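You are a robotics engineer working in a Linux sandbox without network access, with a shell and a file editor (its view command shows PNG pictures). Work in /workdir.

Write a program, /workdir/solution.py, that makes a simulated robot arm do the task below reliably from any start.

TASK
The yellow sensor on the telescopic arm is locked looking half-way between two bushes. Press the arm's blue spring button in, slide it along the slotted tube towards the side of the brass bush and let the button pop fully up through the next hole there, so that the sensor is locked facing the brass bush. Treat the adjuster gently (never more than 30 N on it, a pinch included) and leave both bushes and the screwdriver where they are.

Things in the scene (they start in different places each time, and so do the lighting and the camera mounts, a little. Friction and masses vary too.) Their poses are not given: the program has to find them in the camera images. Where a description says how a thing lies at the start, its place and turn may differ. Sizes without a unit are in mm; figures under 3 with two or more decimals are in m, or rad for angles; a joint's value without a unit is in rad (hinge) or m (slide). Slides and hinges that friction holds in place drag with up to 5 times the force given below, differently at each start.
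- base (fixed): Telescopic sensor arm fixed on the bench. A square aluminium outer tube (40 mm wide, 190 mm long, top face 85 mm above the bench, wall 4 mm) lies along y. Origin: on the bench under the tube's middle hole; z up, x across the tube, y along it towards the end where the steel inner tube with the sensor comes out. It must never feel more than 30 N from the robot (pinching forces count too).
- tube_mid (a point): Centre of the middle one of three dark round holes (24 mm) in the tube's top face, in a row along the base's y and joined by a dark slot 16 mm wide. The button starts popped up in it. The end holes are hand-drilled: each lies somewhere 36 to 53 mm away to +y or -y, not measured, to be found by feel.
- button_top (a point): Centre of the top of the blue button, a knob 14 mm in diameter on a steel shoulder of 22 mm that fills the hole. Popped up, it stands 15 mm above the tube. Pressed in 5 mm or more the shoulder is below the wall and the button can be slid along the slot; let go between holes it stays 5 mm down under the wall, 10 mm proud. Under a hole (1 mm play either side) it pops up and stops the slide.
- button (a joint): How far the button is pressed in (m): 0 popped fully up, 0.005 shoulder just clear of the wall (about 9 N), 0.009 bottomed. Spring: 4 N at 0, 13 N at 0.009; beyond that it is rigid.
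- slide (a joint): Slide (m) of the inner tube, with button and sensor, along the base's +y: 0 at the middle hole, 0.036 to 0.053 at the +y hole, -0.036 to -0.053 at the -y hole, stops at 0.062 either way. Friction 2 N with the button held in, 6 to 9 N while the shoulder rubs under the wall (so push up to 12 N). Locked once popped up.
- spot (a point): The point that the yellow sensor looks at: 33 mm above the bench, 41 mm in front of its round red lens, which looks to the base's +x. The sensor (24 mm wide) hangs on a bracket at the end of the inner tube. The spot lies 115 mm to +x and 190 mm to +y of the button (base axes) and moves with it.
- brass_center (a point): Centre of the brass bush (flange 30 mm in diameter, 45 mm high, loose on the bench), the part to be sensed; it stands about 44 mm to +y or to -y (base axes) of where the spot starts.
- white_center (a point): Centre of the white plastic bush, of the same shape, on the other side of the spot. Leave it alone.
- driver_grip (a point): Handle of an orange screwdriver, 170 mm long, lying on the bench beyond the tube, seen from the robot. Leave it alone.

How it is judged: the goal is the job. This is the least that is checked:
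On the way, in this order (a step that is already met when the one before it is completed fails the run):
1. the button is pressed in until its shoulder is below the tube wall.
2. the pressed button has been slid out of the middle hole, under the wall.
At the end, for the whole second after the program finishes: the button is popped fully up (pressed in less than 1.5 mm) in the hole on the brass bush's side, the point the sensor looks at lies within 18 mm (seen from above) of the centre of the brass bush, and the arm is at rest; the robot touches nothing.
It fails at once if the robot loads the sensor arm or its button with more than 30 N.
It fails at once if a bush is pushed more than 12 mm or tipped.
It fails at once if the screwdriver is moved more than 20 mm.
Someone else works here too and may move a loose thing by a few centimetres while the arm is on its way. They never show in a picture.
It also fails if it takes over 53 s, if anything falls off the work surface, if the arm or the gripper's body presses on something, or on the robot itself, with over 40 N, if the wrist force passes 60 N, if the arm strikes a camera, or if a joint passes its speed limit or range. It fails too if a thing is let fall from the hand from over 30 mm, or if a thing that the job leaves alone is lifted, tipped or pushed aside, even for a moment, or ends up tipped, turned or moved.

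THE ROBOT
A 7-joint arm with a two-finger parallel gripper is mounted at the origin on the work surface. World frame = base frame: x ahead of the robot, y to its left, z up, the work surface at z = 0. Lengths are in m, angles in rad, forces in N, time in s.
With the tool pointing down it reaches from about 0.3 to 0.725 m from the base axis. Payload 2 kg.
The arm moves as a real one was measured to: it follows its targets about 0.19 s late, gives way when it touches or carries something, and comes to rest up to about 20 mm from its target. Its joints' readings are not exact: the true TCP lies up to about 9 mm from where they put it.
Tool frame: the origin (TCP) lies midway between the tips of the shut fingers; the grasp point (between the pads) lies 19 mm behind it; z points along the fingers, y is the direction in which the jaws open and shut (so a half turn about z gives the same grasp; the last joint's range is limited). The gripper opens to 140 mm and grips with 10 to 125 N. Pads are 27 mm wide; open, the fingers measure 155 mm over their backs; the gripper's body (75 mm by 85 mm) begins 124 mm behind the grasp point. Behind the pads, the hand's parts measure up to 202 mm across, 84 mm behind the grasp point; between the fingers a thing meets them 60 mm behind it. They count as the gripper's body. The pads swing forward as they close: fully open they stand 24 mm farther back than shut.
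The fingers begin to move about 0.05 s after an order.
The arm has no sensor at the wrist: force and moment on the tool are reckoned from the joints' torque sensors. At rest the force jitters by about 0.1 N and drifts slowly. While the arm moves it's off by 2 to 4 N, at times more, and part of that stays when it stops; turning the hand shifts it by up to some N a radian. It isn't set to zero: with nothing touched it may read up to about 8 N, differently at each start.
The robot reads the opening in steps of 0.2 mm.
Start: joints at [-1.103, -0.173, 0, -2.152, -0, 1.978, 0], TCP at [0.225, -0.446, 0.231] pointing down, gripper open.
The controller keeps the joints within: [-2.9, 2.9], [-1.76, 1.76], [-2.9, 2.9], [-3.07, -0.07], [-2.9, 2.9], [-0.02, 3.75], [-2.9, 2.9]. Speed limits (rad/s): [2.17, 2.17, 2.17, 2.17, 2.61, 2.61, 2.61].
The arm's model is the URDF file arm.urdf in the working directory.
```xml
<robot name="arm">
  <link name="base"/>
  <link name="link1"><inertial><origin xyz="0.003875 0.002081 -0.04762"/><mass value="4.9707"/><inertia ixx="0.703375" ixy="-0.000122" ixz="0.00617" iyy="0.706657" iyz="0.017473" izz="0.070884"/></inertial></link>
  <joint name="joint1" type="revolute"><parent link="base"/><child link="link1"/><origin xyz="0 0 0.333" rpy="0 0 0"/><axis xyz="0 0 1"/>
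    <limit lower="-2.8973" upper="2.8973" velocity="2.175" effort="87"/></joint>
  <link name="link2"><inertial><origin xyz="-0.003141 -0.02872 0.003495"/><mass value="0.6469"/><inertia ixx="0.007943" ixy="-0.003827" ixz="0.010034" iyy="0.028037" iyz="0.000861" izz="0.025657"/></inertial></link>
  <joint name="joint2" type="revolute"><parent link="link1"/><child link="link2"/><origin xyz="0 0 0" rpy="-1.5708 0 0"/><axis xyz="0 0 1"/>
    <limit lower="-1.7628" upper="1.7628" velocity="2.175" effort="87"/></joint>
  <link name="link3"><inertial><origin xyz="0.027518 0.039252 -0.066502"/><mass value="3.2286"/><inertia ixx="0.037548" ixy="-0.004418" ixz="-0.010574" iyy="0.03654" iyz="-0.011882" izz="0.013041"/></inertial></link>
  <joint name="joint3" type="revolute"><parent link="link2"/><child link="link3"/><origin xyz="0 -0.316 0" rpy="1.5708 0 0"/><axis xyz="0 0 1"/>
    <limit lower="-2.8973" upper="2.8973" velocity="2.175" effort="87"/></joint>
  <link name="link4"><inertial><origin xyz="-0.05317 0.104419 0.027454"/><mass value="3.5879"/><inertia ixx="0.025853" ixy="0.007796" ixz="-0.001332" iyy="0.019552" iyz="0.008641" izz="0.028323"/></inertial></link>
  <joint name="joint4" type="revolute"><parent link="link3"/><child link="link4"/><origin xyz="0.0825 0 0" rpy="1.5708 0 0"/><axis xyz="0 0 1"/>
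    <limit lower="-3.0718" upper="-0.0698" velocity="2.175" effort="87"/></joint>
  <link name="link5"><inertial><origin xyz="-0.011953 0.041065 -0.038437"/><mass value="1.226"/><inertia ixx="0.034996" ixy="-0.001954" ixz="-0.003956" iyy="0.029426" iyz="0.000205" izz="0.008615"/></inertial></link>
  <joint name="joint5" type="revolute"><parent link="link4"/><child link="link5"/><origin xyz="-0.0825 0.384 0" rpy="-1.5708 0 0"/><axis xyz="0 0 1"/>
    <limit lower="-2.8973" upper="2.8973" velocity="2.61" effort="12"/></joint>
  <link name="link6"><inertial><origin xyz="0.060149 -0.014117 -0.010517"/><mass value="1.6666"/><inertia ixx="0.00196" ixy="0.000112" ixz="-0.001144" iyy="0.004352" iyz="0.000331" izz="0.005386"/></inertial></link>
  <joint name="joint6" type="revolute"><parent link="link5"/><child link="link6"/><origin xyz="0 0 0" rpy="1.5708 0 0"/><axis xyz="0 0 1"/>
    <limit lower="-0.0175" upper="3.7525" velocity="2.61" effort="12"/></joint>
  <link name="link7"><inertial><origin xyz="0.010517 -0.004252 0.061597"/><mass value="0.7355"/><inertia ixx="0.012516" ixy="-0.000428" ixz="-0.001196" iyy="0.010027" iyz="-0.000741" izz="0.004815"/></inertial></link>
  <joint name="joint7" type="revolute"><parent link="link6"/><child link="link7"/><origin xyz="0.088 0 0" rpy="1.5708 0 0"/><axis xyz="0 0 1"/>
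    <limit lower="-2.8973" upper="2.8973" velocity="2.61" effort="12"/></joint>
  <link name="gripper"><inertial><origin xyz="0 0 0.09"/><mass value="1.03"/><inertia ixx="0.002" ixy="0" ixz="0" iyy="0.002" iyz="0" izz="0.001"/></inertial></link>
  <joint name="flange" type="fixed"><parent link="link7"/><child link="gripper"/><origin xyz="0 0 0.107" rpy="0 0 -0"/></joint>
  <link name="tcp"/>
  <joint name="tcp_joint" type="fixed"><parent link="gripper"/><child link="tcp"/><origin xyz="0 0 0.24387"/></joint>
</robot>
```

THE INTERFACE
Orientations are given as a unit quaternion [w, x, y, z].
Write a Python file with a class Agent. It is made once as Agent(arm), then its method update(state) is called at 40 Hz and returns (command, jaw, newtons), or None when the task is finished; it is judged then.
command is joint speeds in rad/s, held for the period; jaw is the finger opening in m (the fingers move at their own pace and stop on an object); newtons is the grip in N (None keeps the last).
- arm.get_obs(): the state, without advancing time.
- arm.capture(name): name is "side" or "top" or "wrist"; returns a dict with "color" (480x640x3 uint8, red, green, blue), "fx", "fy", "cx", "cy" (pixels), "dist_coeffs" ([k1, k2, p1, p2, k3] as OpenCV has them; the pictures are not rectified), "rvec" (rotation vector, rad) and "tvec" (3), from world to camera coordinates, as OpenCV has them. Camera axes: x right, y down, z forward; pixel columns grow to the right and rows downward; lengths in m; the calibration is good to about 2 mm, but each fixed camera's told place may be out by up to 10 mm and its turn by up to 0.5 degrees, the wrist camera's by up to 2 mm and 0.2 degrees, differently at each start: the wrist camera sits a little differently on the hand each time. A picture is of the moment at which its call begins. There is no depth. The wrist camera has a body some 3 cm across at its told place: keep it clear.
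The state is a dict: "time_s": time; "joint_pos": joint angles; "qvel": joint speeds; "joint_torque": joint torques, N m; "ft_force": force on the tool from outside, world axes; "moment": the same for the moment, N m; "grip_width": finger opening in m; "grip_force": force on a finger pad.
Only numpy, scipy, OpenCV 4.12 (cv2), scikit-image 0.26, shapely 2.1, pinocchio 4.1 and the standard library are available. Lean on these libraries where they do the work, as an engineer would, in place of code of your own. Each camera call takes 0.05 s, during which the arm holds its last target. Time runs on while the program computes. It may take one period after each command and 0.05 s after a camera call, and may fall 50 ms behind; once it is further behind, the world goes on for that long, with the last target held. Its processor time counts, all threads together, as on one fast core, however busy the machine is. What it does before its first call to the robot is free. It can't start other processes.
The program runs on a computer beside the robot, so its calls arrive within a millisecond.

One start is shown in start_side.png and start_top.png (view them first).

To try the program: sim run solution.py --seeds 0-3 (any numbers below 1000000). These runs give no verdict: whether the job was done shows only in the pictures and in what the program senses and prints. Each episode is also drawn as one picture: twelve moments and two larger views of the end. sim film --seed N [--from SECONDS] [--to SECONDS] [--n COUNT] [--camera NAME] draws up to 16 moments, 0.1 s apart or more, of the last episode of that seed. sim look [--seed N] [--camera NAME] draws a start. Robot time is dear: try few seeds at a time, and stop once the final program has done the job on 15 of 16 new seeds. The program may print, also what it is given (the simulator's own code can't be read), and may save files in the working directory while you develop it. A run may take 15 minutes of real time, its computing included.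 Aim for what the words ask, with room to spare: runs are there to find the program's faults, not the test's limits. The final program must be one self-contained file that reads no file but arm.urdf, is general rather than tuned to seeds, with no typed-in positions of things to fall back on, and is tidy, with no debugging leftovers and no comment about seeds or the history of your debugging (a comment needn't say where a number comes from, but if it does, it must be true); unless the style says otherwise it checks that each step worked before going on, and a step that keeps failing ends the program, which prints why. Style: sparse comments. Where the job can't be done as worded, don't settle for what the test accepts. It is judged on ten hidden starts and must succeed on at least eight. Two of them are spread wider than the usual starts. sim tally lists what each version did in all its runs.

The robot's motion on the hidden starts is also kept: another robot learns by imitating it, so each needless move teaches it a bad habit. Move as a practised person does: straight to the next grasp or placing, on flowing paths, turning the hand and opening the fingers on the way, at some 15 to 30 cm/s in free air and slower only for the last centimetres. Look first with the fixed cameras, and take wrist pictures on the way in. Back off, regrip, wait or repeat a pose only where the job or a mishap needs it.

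View /workdir/start_side.png

View /workdir/start_top.png

```bash
cd /workdir; ls -la; sim --help; sim run --help; sim look --help; sim film --help; nproc
```

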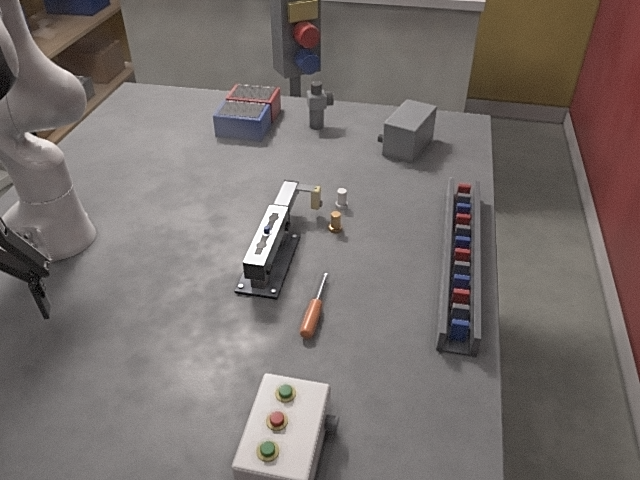

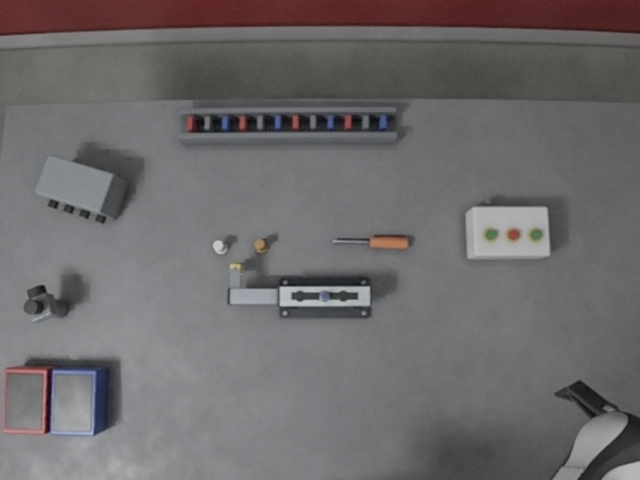

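```text
total 784
drwxr-xr-x  3 agent agent   4096 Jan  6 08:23 .
drwxr-xr-x 23 root  root    4096 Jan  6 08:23 ..
-rw-r--r--  1 agent agent   3564 Jan  1  1970 arm.urdf
drwxr-xr-x  2 agent agent   4096 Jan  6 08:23 pics
-rw-r--r--  1 agent agent 439915 Jan  1  1970 start_side.png
-rw-r--r--  1 agent agent 341198 Jan  1  1970 start_top.png
usage: sim [-h] {run,look,film,tally} ...

positional arguments:
  {run,look,film,tally}

options:
  -h, --help            show this help message and exit
usage: sim run [-h] [--seeds SEEDS] [--film] program

positional arguments:
  program

options:
  -h, --help     show this help message and exit
  --seeds SEEDS
  --film
usage: sim look [-h] [--seed SEED] [--camera CAMERA]

options:
  -h, --help       show this help message and exit
  --seed SEED
  --camera CAMERA
usage: sim film [-h] [--seed SEED] [--from START] [--to STOP] [--n N]
                [--camera CAMERA]

options:
  -h, --help       show this help message and exit
  --seed SEED
  --from START
  --to STOP
  --n N
  --camera CAMERA
4
```

```bash
cd /workdir; for s in 1 2 3; do sim look --seed $s; done; sim look --seed 1 --camera wrist; ls pics; sim tally
```

```text
picture: /workdir/pics/look_1.png
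picture: /workdir/pics/look_2.png
picture: /workdir/pics/look_3.png
picture: /workdir/pics/look_4.png
look_1.png
look_2.png
look_3.png
look_4.png
no runs yet
```

View /workdir/pics/look_1.png

View /workdir/pics/look_2.png

View /workdir/pics/look_3.png

View /workdir/pics/look_4.png

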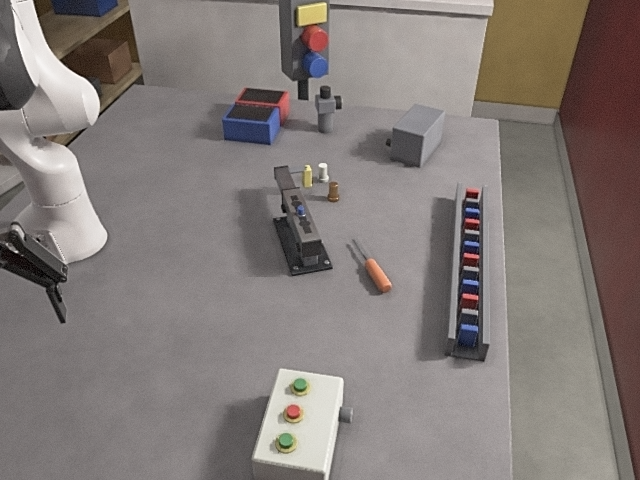

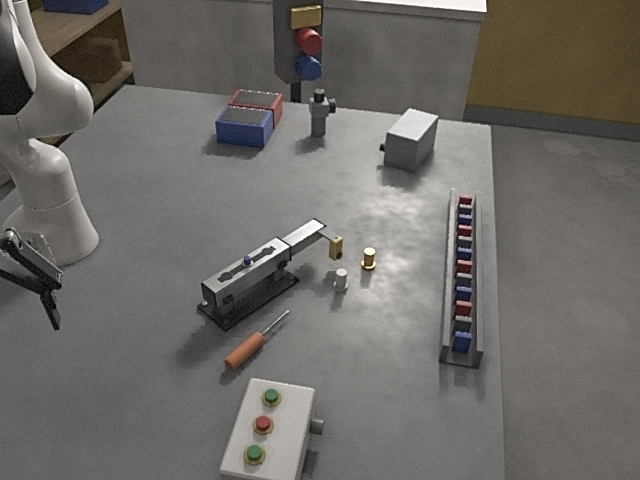

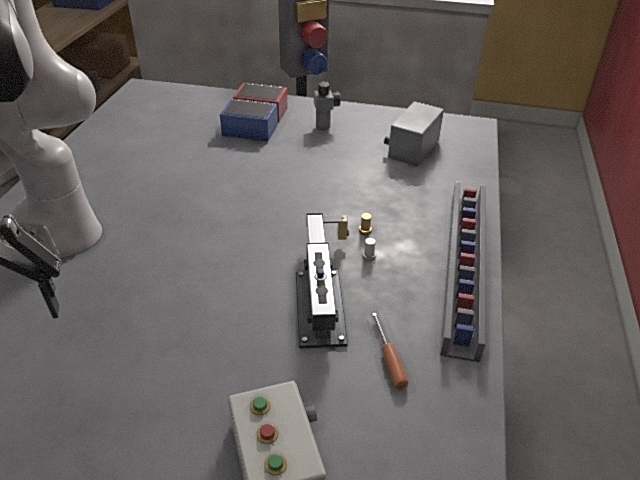

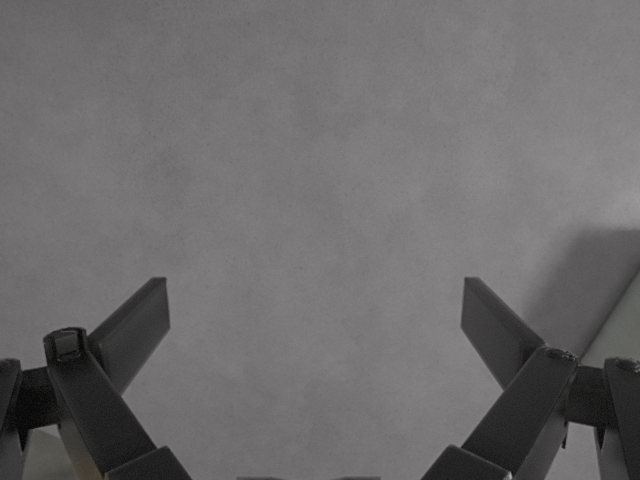

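```bash
cd /workdir; mkdir -p data; cat > probe.py <<'E'
import numpy as np, pickle, time, os
class Agent:
    def __init__(s, arm): s.arm=arm
    def update(s, st):
        d={n:s.arm.capture(n) for n in ("top","side","wrist")}
        d['st']=st
        k=len(os.listdir('/workdir/data'))
        pickle.dump(d,open(f'/workdir/data/s{k:03d}.pkl','wb'))
        if k==0:
            print(st)
            for n in ("top","side","wrist"): print(n,{a:b for a,b in d[n].items() if a!='color'})
        return None
E
time sim run probe.py --seeds 0-7; ls data; cat arm.urdf | head -5
```

```text
seed 0: ran (1.45 s)
  peaks (forces smoothed over 0.04 s; joint_speed as a share of its limit): {'wrist_N': 0.04, 'joint_speed': 0.0}
seed 1: ran (1.45 s)
  peaks (forces smoothed over 0.04 s; joint_speed as a share of its limit): {'wrist_N': 0.04, 'joint_speed': 0.0}
seed 2: ran (1.45 s)
  peaks (forces smoothed over 0.04 s; joint_speed as a share of its limit): {'wrist_N': 0.04, 'joint_speed': 0.0}
  printed:
    {'time_s': 0.0, 'joint_pos': array([-1.10299229e+00, -1.69278710e-01,  4.16969491e-06, -2.15725559e+00,
           -4.16675573e-06,  1.97818545e+00,  1.36794710e-06]), 'qvel': array([ 4.73523077e-04,  9.39485594e-04,  2.53984887e-04, -7.17070565e-04,
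            3.70434564e-04, -2.82128726e-04, -6.04592348e-05]), 'joint_torque': array([ 2.71376841e-02, -2.76880349e+01, -1.04970281e-01,  2.58839582e+01,
            5.32200824e-01,  3.01797534e+00,  1.53738124e-02]), 'ft_force': array([-0.12097055,  0.1130394 , -1.80460558]), 'moment': array([ 0.04774388, -0.12963273, -0.01426391]), 'grip_force': 0.0, 'grip_width': 0.139958}
    top {'fx': 543.8435928420768, 'fy': 543.8435928420768, 'cx': 323.15603649948656, 'cy': 245.4873714149752, 'dist_coeffs': array([-0.09755753,  0.        ,  0.        ,  0.        ,  0.        ]), 'rvec': array([ 2.13926423, -2.13993859,  0.10443027]), 'tvec': array([0.02703021, 0.57500533, 1.1527028 ])}
    side {'fx': 580.0652553726663, 'fy': 580.0652553726663, 'cx': 315.26971305856404, 'cy': 240.58068996103236, 'dist_coeffs': array([-0.04531024,  0.        ,  0.        ,  0.        ,  0.        ]), 'rvec': array([ 2.2518957 ,  0.24666155, -0.08283062]), 'tvec': array([-0.57190417,  0.00818293,  1.2873789 ])}
    wrist {'fx': 445.7733749470436, 'fy': 445.7733749470436, 'cx': 321.0339426679236, 'cy': 235.80152682368413, 'dist_coeffs': array([0.01512385, 0.        , 0.        , 0.        , 0.        ]), 'rvec': array([-2.82820212, -0.67296531, -0.0814359 ]), 'tvec': array([-0.00219621, -0.51065662,  0.33815371])}
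seed 3: ran (1.45 s)
  peaks (forces smoothed over 0.04 s; joint_speed as a share of its limit): {'wrist_N': 0.04, 'joint_speed': 0.0}
seed 4: ran (1.45 s)
  peaks (forces smoothed over 0.04 s; joint_speed as a share of its limit): {'wrist_N': 0.04, 'joint_speed': 0.0}
seed 5: ran (1.45 s)
  peaks (forces smoothed over 0.04 s; joint_speed as a share of its limit): {'wrist_N': 0.04, 'joint_speed': 0.0}
seed 6: ran (1.45 s)
  peaks (forces smoothed over 0.04 s; joint_speed as a share of its limit): {'wrist_N': 0.04, 'joint_speed': 0.0}
seed 7: ran (1.45 s)
  peaks (forces smoothed over 0.04 s; joint_speed as a share of its limit): {'wrist_N': 0.04, 'joint_speed': 0.0}
8 run
s000.pkl
s001.pkl
s002.pkl
s003.pkl
s004.pkl
s005.pkl
s006.pkl
s007.pkl
<robot name="arm">
  <link name="base"/>
  <link name="link1"><inertial><origin xyz="0.003875 0.002081 -0.04762"/><mass value="4.9707"/><inertia ixx="0.703375" ixy="-0.000122" ixz="0.00617" iyy="0.706657" iyz="0.017473" izz="0.070884"/></inertial></link>
  <joint name="joint1" type="revolute"><parent link="base"/><child link="link1"/><origin xyz="0 0 0.333" rpy="0 0 0"/><axis xyz="0 0 1"/>
    <limit lower="-2.8973" upper="2.8973" velocity="2.175" effort="87"/></joint>

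real	0m6.147s
user	0m0.018s
sys	0m0.009s
```

```bash
cd /workdir; cat > v.py <<'E'
import pickle,glob,cv2,numpy as np,pinocchio as pin
np.set_printoptions(precision=4,suppress=True)
m=pin.buildModelFromUrdf('arm.urdf');dd=m.createData();f=m.getFrameId('tcp')
ims=[];ims2=[]
for p in sorted(glob.glob('data/s0*.pkl')):
    d=pickle.load(open(p,'rb'))
    ims.append(cv2.resize(d['top']['color'][170:390,150:470,::-1],None,fx=1.5,fy=1.5,interpolation=cv2.INTER_CUBIC))
    ims2.append(cv2.resize(d['side']['color'][140:360,150:470,::-1],None,fx=1.5,fy=1.5,interpolation=cv2.INTER_CUBIC))
    pin.framesForwardKinematics(m,dd,d['st']['joint_pos']);T=dd.oMf[f]
    for n in ('top','side','wrist'):
        R=cv2.Rodrigues(d[n]['rvec'])[0];c=-R.T@d[n]['tvec']
        if n=='wrist': print(T.rotation.T@(c-T.translation),(T.rotation.T@R.T).ravel())
        else: print(n,c,end=' ')
print(T)
cv2.imwrite('a.png',np.vstack([np.hstack(ims[:4]),np.hstack(ims[4:8]),np.hstack(ims2[:4]),np.hstack(ims2[4:8])]))
E
python3 v.py
```

View /workdir/a.png

```text
top [ 0.4215 -0.0109  1.2175] side [ 0.7425 -0.8504  0.8426] [-0.0836 -0.0019 -0.2225] [ 0.0006  0.969   0.2471 -1.      0.0006 -0.0001 -0.0002 -0.2471  0.969 ]
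top [ 0.45   -0.0142  1.2496] side [ 0.7571 -0.8464  0.8322] [-0.0836 -0.0019 -0.2225] [ 0.0006  0.969   0.2471 -1.      0.0006 -0.0001 -0.0002 -0.2471  0.969 ]
top [0.4202 0.0196 1.2118] side [ 0.7564 -0.8637  0.8338] [-0.0836 -0.0019 -0.2225] [ 0.0006  0.969   0.2471 -1.      0.0006 -0.0001 -0.0002 -0.2471  0.969 ]
top [ 0.4258 -0.0025  1.2331] side [ 0.7398 -0.8608  0.8375] [-0.0836 -0.0019 -0.2225] [ 0.0006  0.969   0.2471 -1.      0.0006 -0.0001 -0.0002 -0.2471  0.969 ]
top [ 0.4261 -0.0026  1.2427] side [ 0.7441 -0.8646  0.8543] [-0.0836 -0.0019 -0.2225] [ 0.0006  0.969   0.2471 -1.      0.0006 -0.0001 -0.0002 -0.2471  0.969 ]
top [ 0.4377 -0.0101  1.2338] side [ 0.7327 -0.8536  0.832 ] [-0.0836 -0.0019 -0.2225] [ 0.0006  0.969   0.2471 -1.      0.0006 -0.0001 -0.0002 -0.2471  0.969 ]
top [0.4162 0.0033 1.2123] side [ 0.7397 -0.8333  0.8272] [-0.0836 -0.0019 -0.2225] [ 0.0006  0.969   0.2471 -1.      0.0006 -0.0001 -0.0002 -0.2471  0.969 ]
top [ 0.4041 -0.0033  1.2213] side [ 0.7315 -0.8645  0.8338] [-0.0836 -0.0019 -0.2225] [ 0.0006  0.969   0.2471 -1.      0.0006 -0.0001 -0.0002 -0.2471  0.969 ]
  R =
    0.450898    -0.892565  -0.00441671
   -0.892522    -0.450919   0.00876369
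 -0.00981373 -9.51746e-06    -0.999952
  p =  0.224169 -0.443718  0.226495
```

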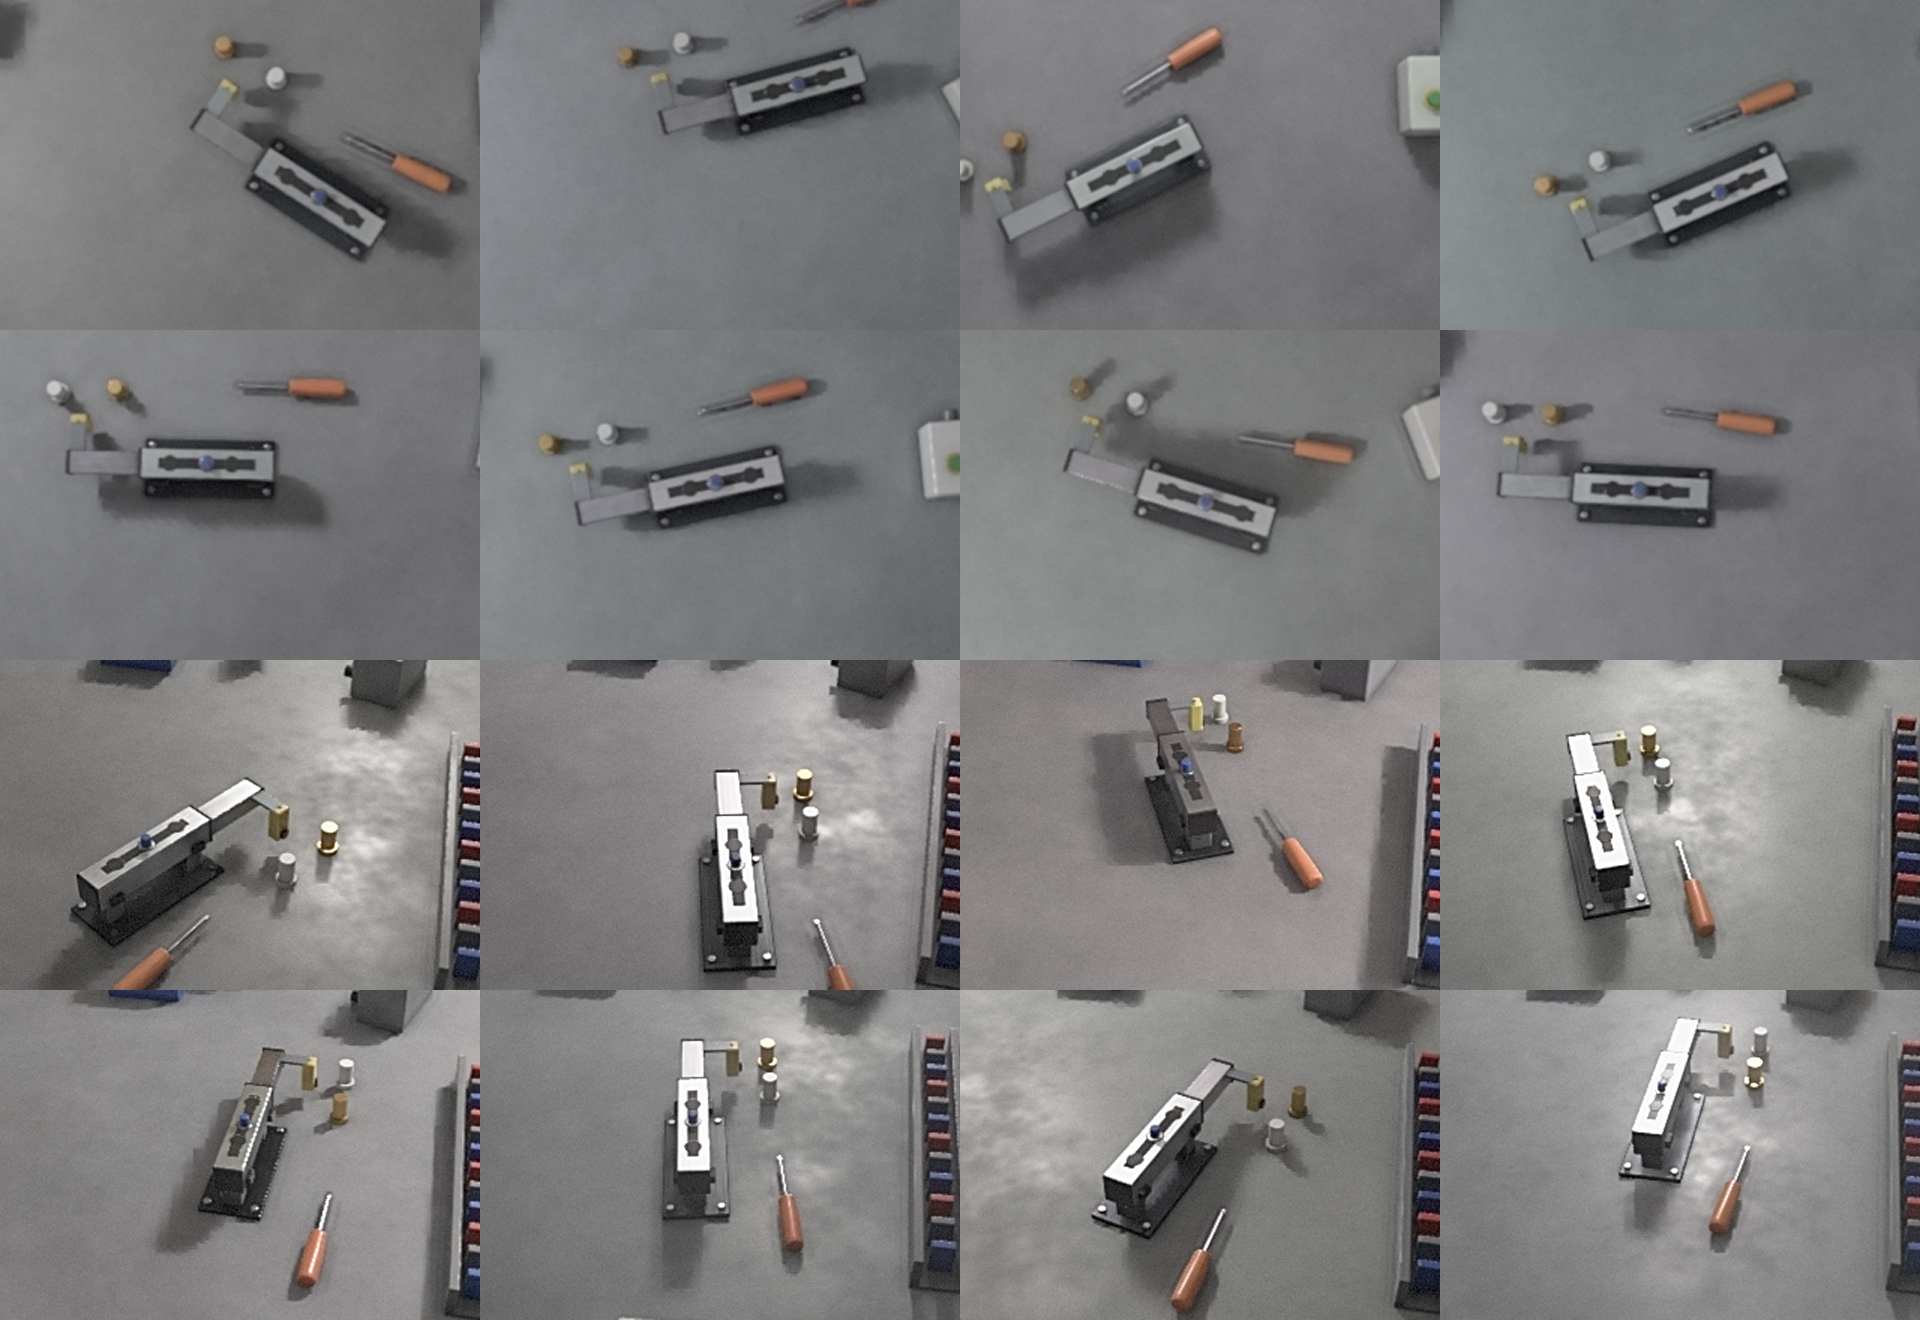

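```bash
cd /workdir; cat > vis.py <<'E'
import cv2, numpy as np
from scipy.ndimage import map_coordinates
TUBE_TOP=0.085; BUTTON_TOP=0.100
class View:
    def __init__(self, shot):
        self.rgb = shot["color"]
        self.K = np.array([[shot["fx"], 0, shot["cx"]], [0, shot["fy"], shot["cy"]], [0, 0, 1.0]])
        self.dist = np.asarray(shot["dist_coeffs"], float)
        self.R = cv2.Rodrigues(np.asarray(shot["rvec"], float))[0]
        self.t = np.asarray(shot["tvec"], float).ravel()
        self.eye = -self.R.T @ self.t
        self.gray = cv2.cvtColor(self.rgb, cv2.COLOR_RGB2GRAY).astype(np.float32)
    def project(self, pts):
        c = pts @ self.R.T + self.t
        n = c[..., :2] / c[..., 2:]
        n = n * (1 + self.dist[0] * (n**2).sum(-1, keepdims=True))
        return n * np.diag(self.K)[:2] + self.K[:2, 2]
    def on_plane(self, px, z):
        n = cv2.undistortPoints(np.reshape(px, (1, 1, 2)).astype(float), self.K, self.dist).ravel()
        ray = self.R.T @ np.append(n, 1)
        return self.eye + ray * (z - self.eye[2]) / ray[2]
    def sample(self, img, pts):
        px = self.project(pts)
        return map_coordinates(img, [px[..., 1], px[..., 0]], order=1, cval=np.nan)
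def place(pose, pts):
    c,s=np.cos(pose[3]),np.sin(pose[3])
    return np.asarray(pts)@np.array([[c,s,0],[-s,c,0],[0,0,1]])+pose[:3]
def grid(xs,ys,z):
    return np.array([[x,y,z] for x in xs for y in ys])
def find_arm(v):
    rgb=cv2.GaussianBlur(v.rgb,(0,0),0.8).astype(np.float32)
    r,g,b=cv2.split(rgb)
    blue=((b-(r+g)/2)/(b+20)>0.2).astype(np.uint8)
    yellow=(np.minimum(r,g)-b)/(g+20)
    n,_,stats,cen=cv2.connectedComponentsWithStats(blue)
    rim=grid([-.015,.015],np.linspace(-.085,.085,18),TUBE_TOP)
    slot=grid([0],np.r_[-.055:-.02:6j,.02:.055:6j],TUBE_TOP)
    out=[]
    for k in range(1,n):
        if not 8<=stats[k,4]<=150: continue
        p=v.on_plane(cen[k],BUTTON_TOP-0.003)
        if not .25<np.hypot(*p[:2])<.85: continue
        yaws=np.radians(np.arange(-90,90,1.))
        sc=[]
        for a in yaws:
            pose=np.array([p[0],p[1],0,a])
            hi=np.percentile(v.sample(v.gray,place(pose,rim)),25);lo=np.percentile(v.sample(v.gray,place(pose,slot)),75)
            sc.append((hi-lo)/(hi+lo))
        sc=np.nan_to_num(sc);i=np.argmax(sc)
        out.append((sc[i],np.array([p[0],p[1],0,yaws[i]]),stats[k,4]))
    out.sort(key=lambda o:-o[0])
    return out,yellow
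if __name__=='__main__':
    import pickle,glob
    np.set_printoptions(precision=3,suppress=True)
    ims=[]
    for p in sorted(glob.glob('data/s0*.pkl')):
        d=pickle.load(open(p,'rb'));v=View(d['top'])
        o,y=find_arm(v);print([(round(a,2),b,c) for a,b,c in o[:2]])
        pose=o[0][1]
        X,Y=np.meshgrid(np.arange(-.06,.17,.001),np.arange(-.12,.28,.001))
        P=place(pose,np.stack([X,Y,X*0+.045],-1))
        px=v.project(P).astype(np.float32)
        ims.append(np.vstack([cv2.remap(v.rgb[...,::-1],px[...,0],px[...,1],1),cv2.cvtColor(np.clip(v.sample(y,P)*400+50,0,255).astype(np.uint8),8)]))
    cv2.imwrite('a.png',np.hstack(ims))
E
python3 vis.py
```

View /workdir/a.png

```text
[(np.float32(0.43), array([ 0.453, -0.057,  0.   , -0.541]), np.int32(27))]
[(np.float32(0.45), array([ 0.597, -0.092,  0.   ,  0.262]), np.int32(28))]
[(np.float32(0.4), array([0.497, 0.113, 0.   , 0.506]), np.int32(30))]
[(np.float32(0.49), array([ 0.465, -0.03 ,  0.   ,  0.419]), np.int32(32))]
[(np.float32(0.42), array([ 0.538,  0.065,  0.   , -0.07 ]), np.int32(30))]
[(np.float32(0.44), array([0.532, 0.027, 0.   , 0.227]), np.int32(26)), (np.float32(-0.08), array([0.844, 0.001, 0.   , 0.279]), np.int32(150))]
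[(np.float32(0.4), array([ 0.504,  0.007,  0.   , -0.262]), np.int32(16)), (np.float32(0.0), array([ 0.256,  0.581,  0.   , -0.593]), np.int32(10))]
[(np.float32(0.45), array([ 0.508,  0.098,  0.   , -0.052]), np.int32(33)), (np.float32(-0.04), array([0.28 , 0.581, 0.   , 0.209]), np.int32(34))]
```

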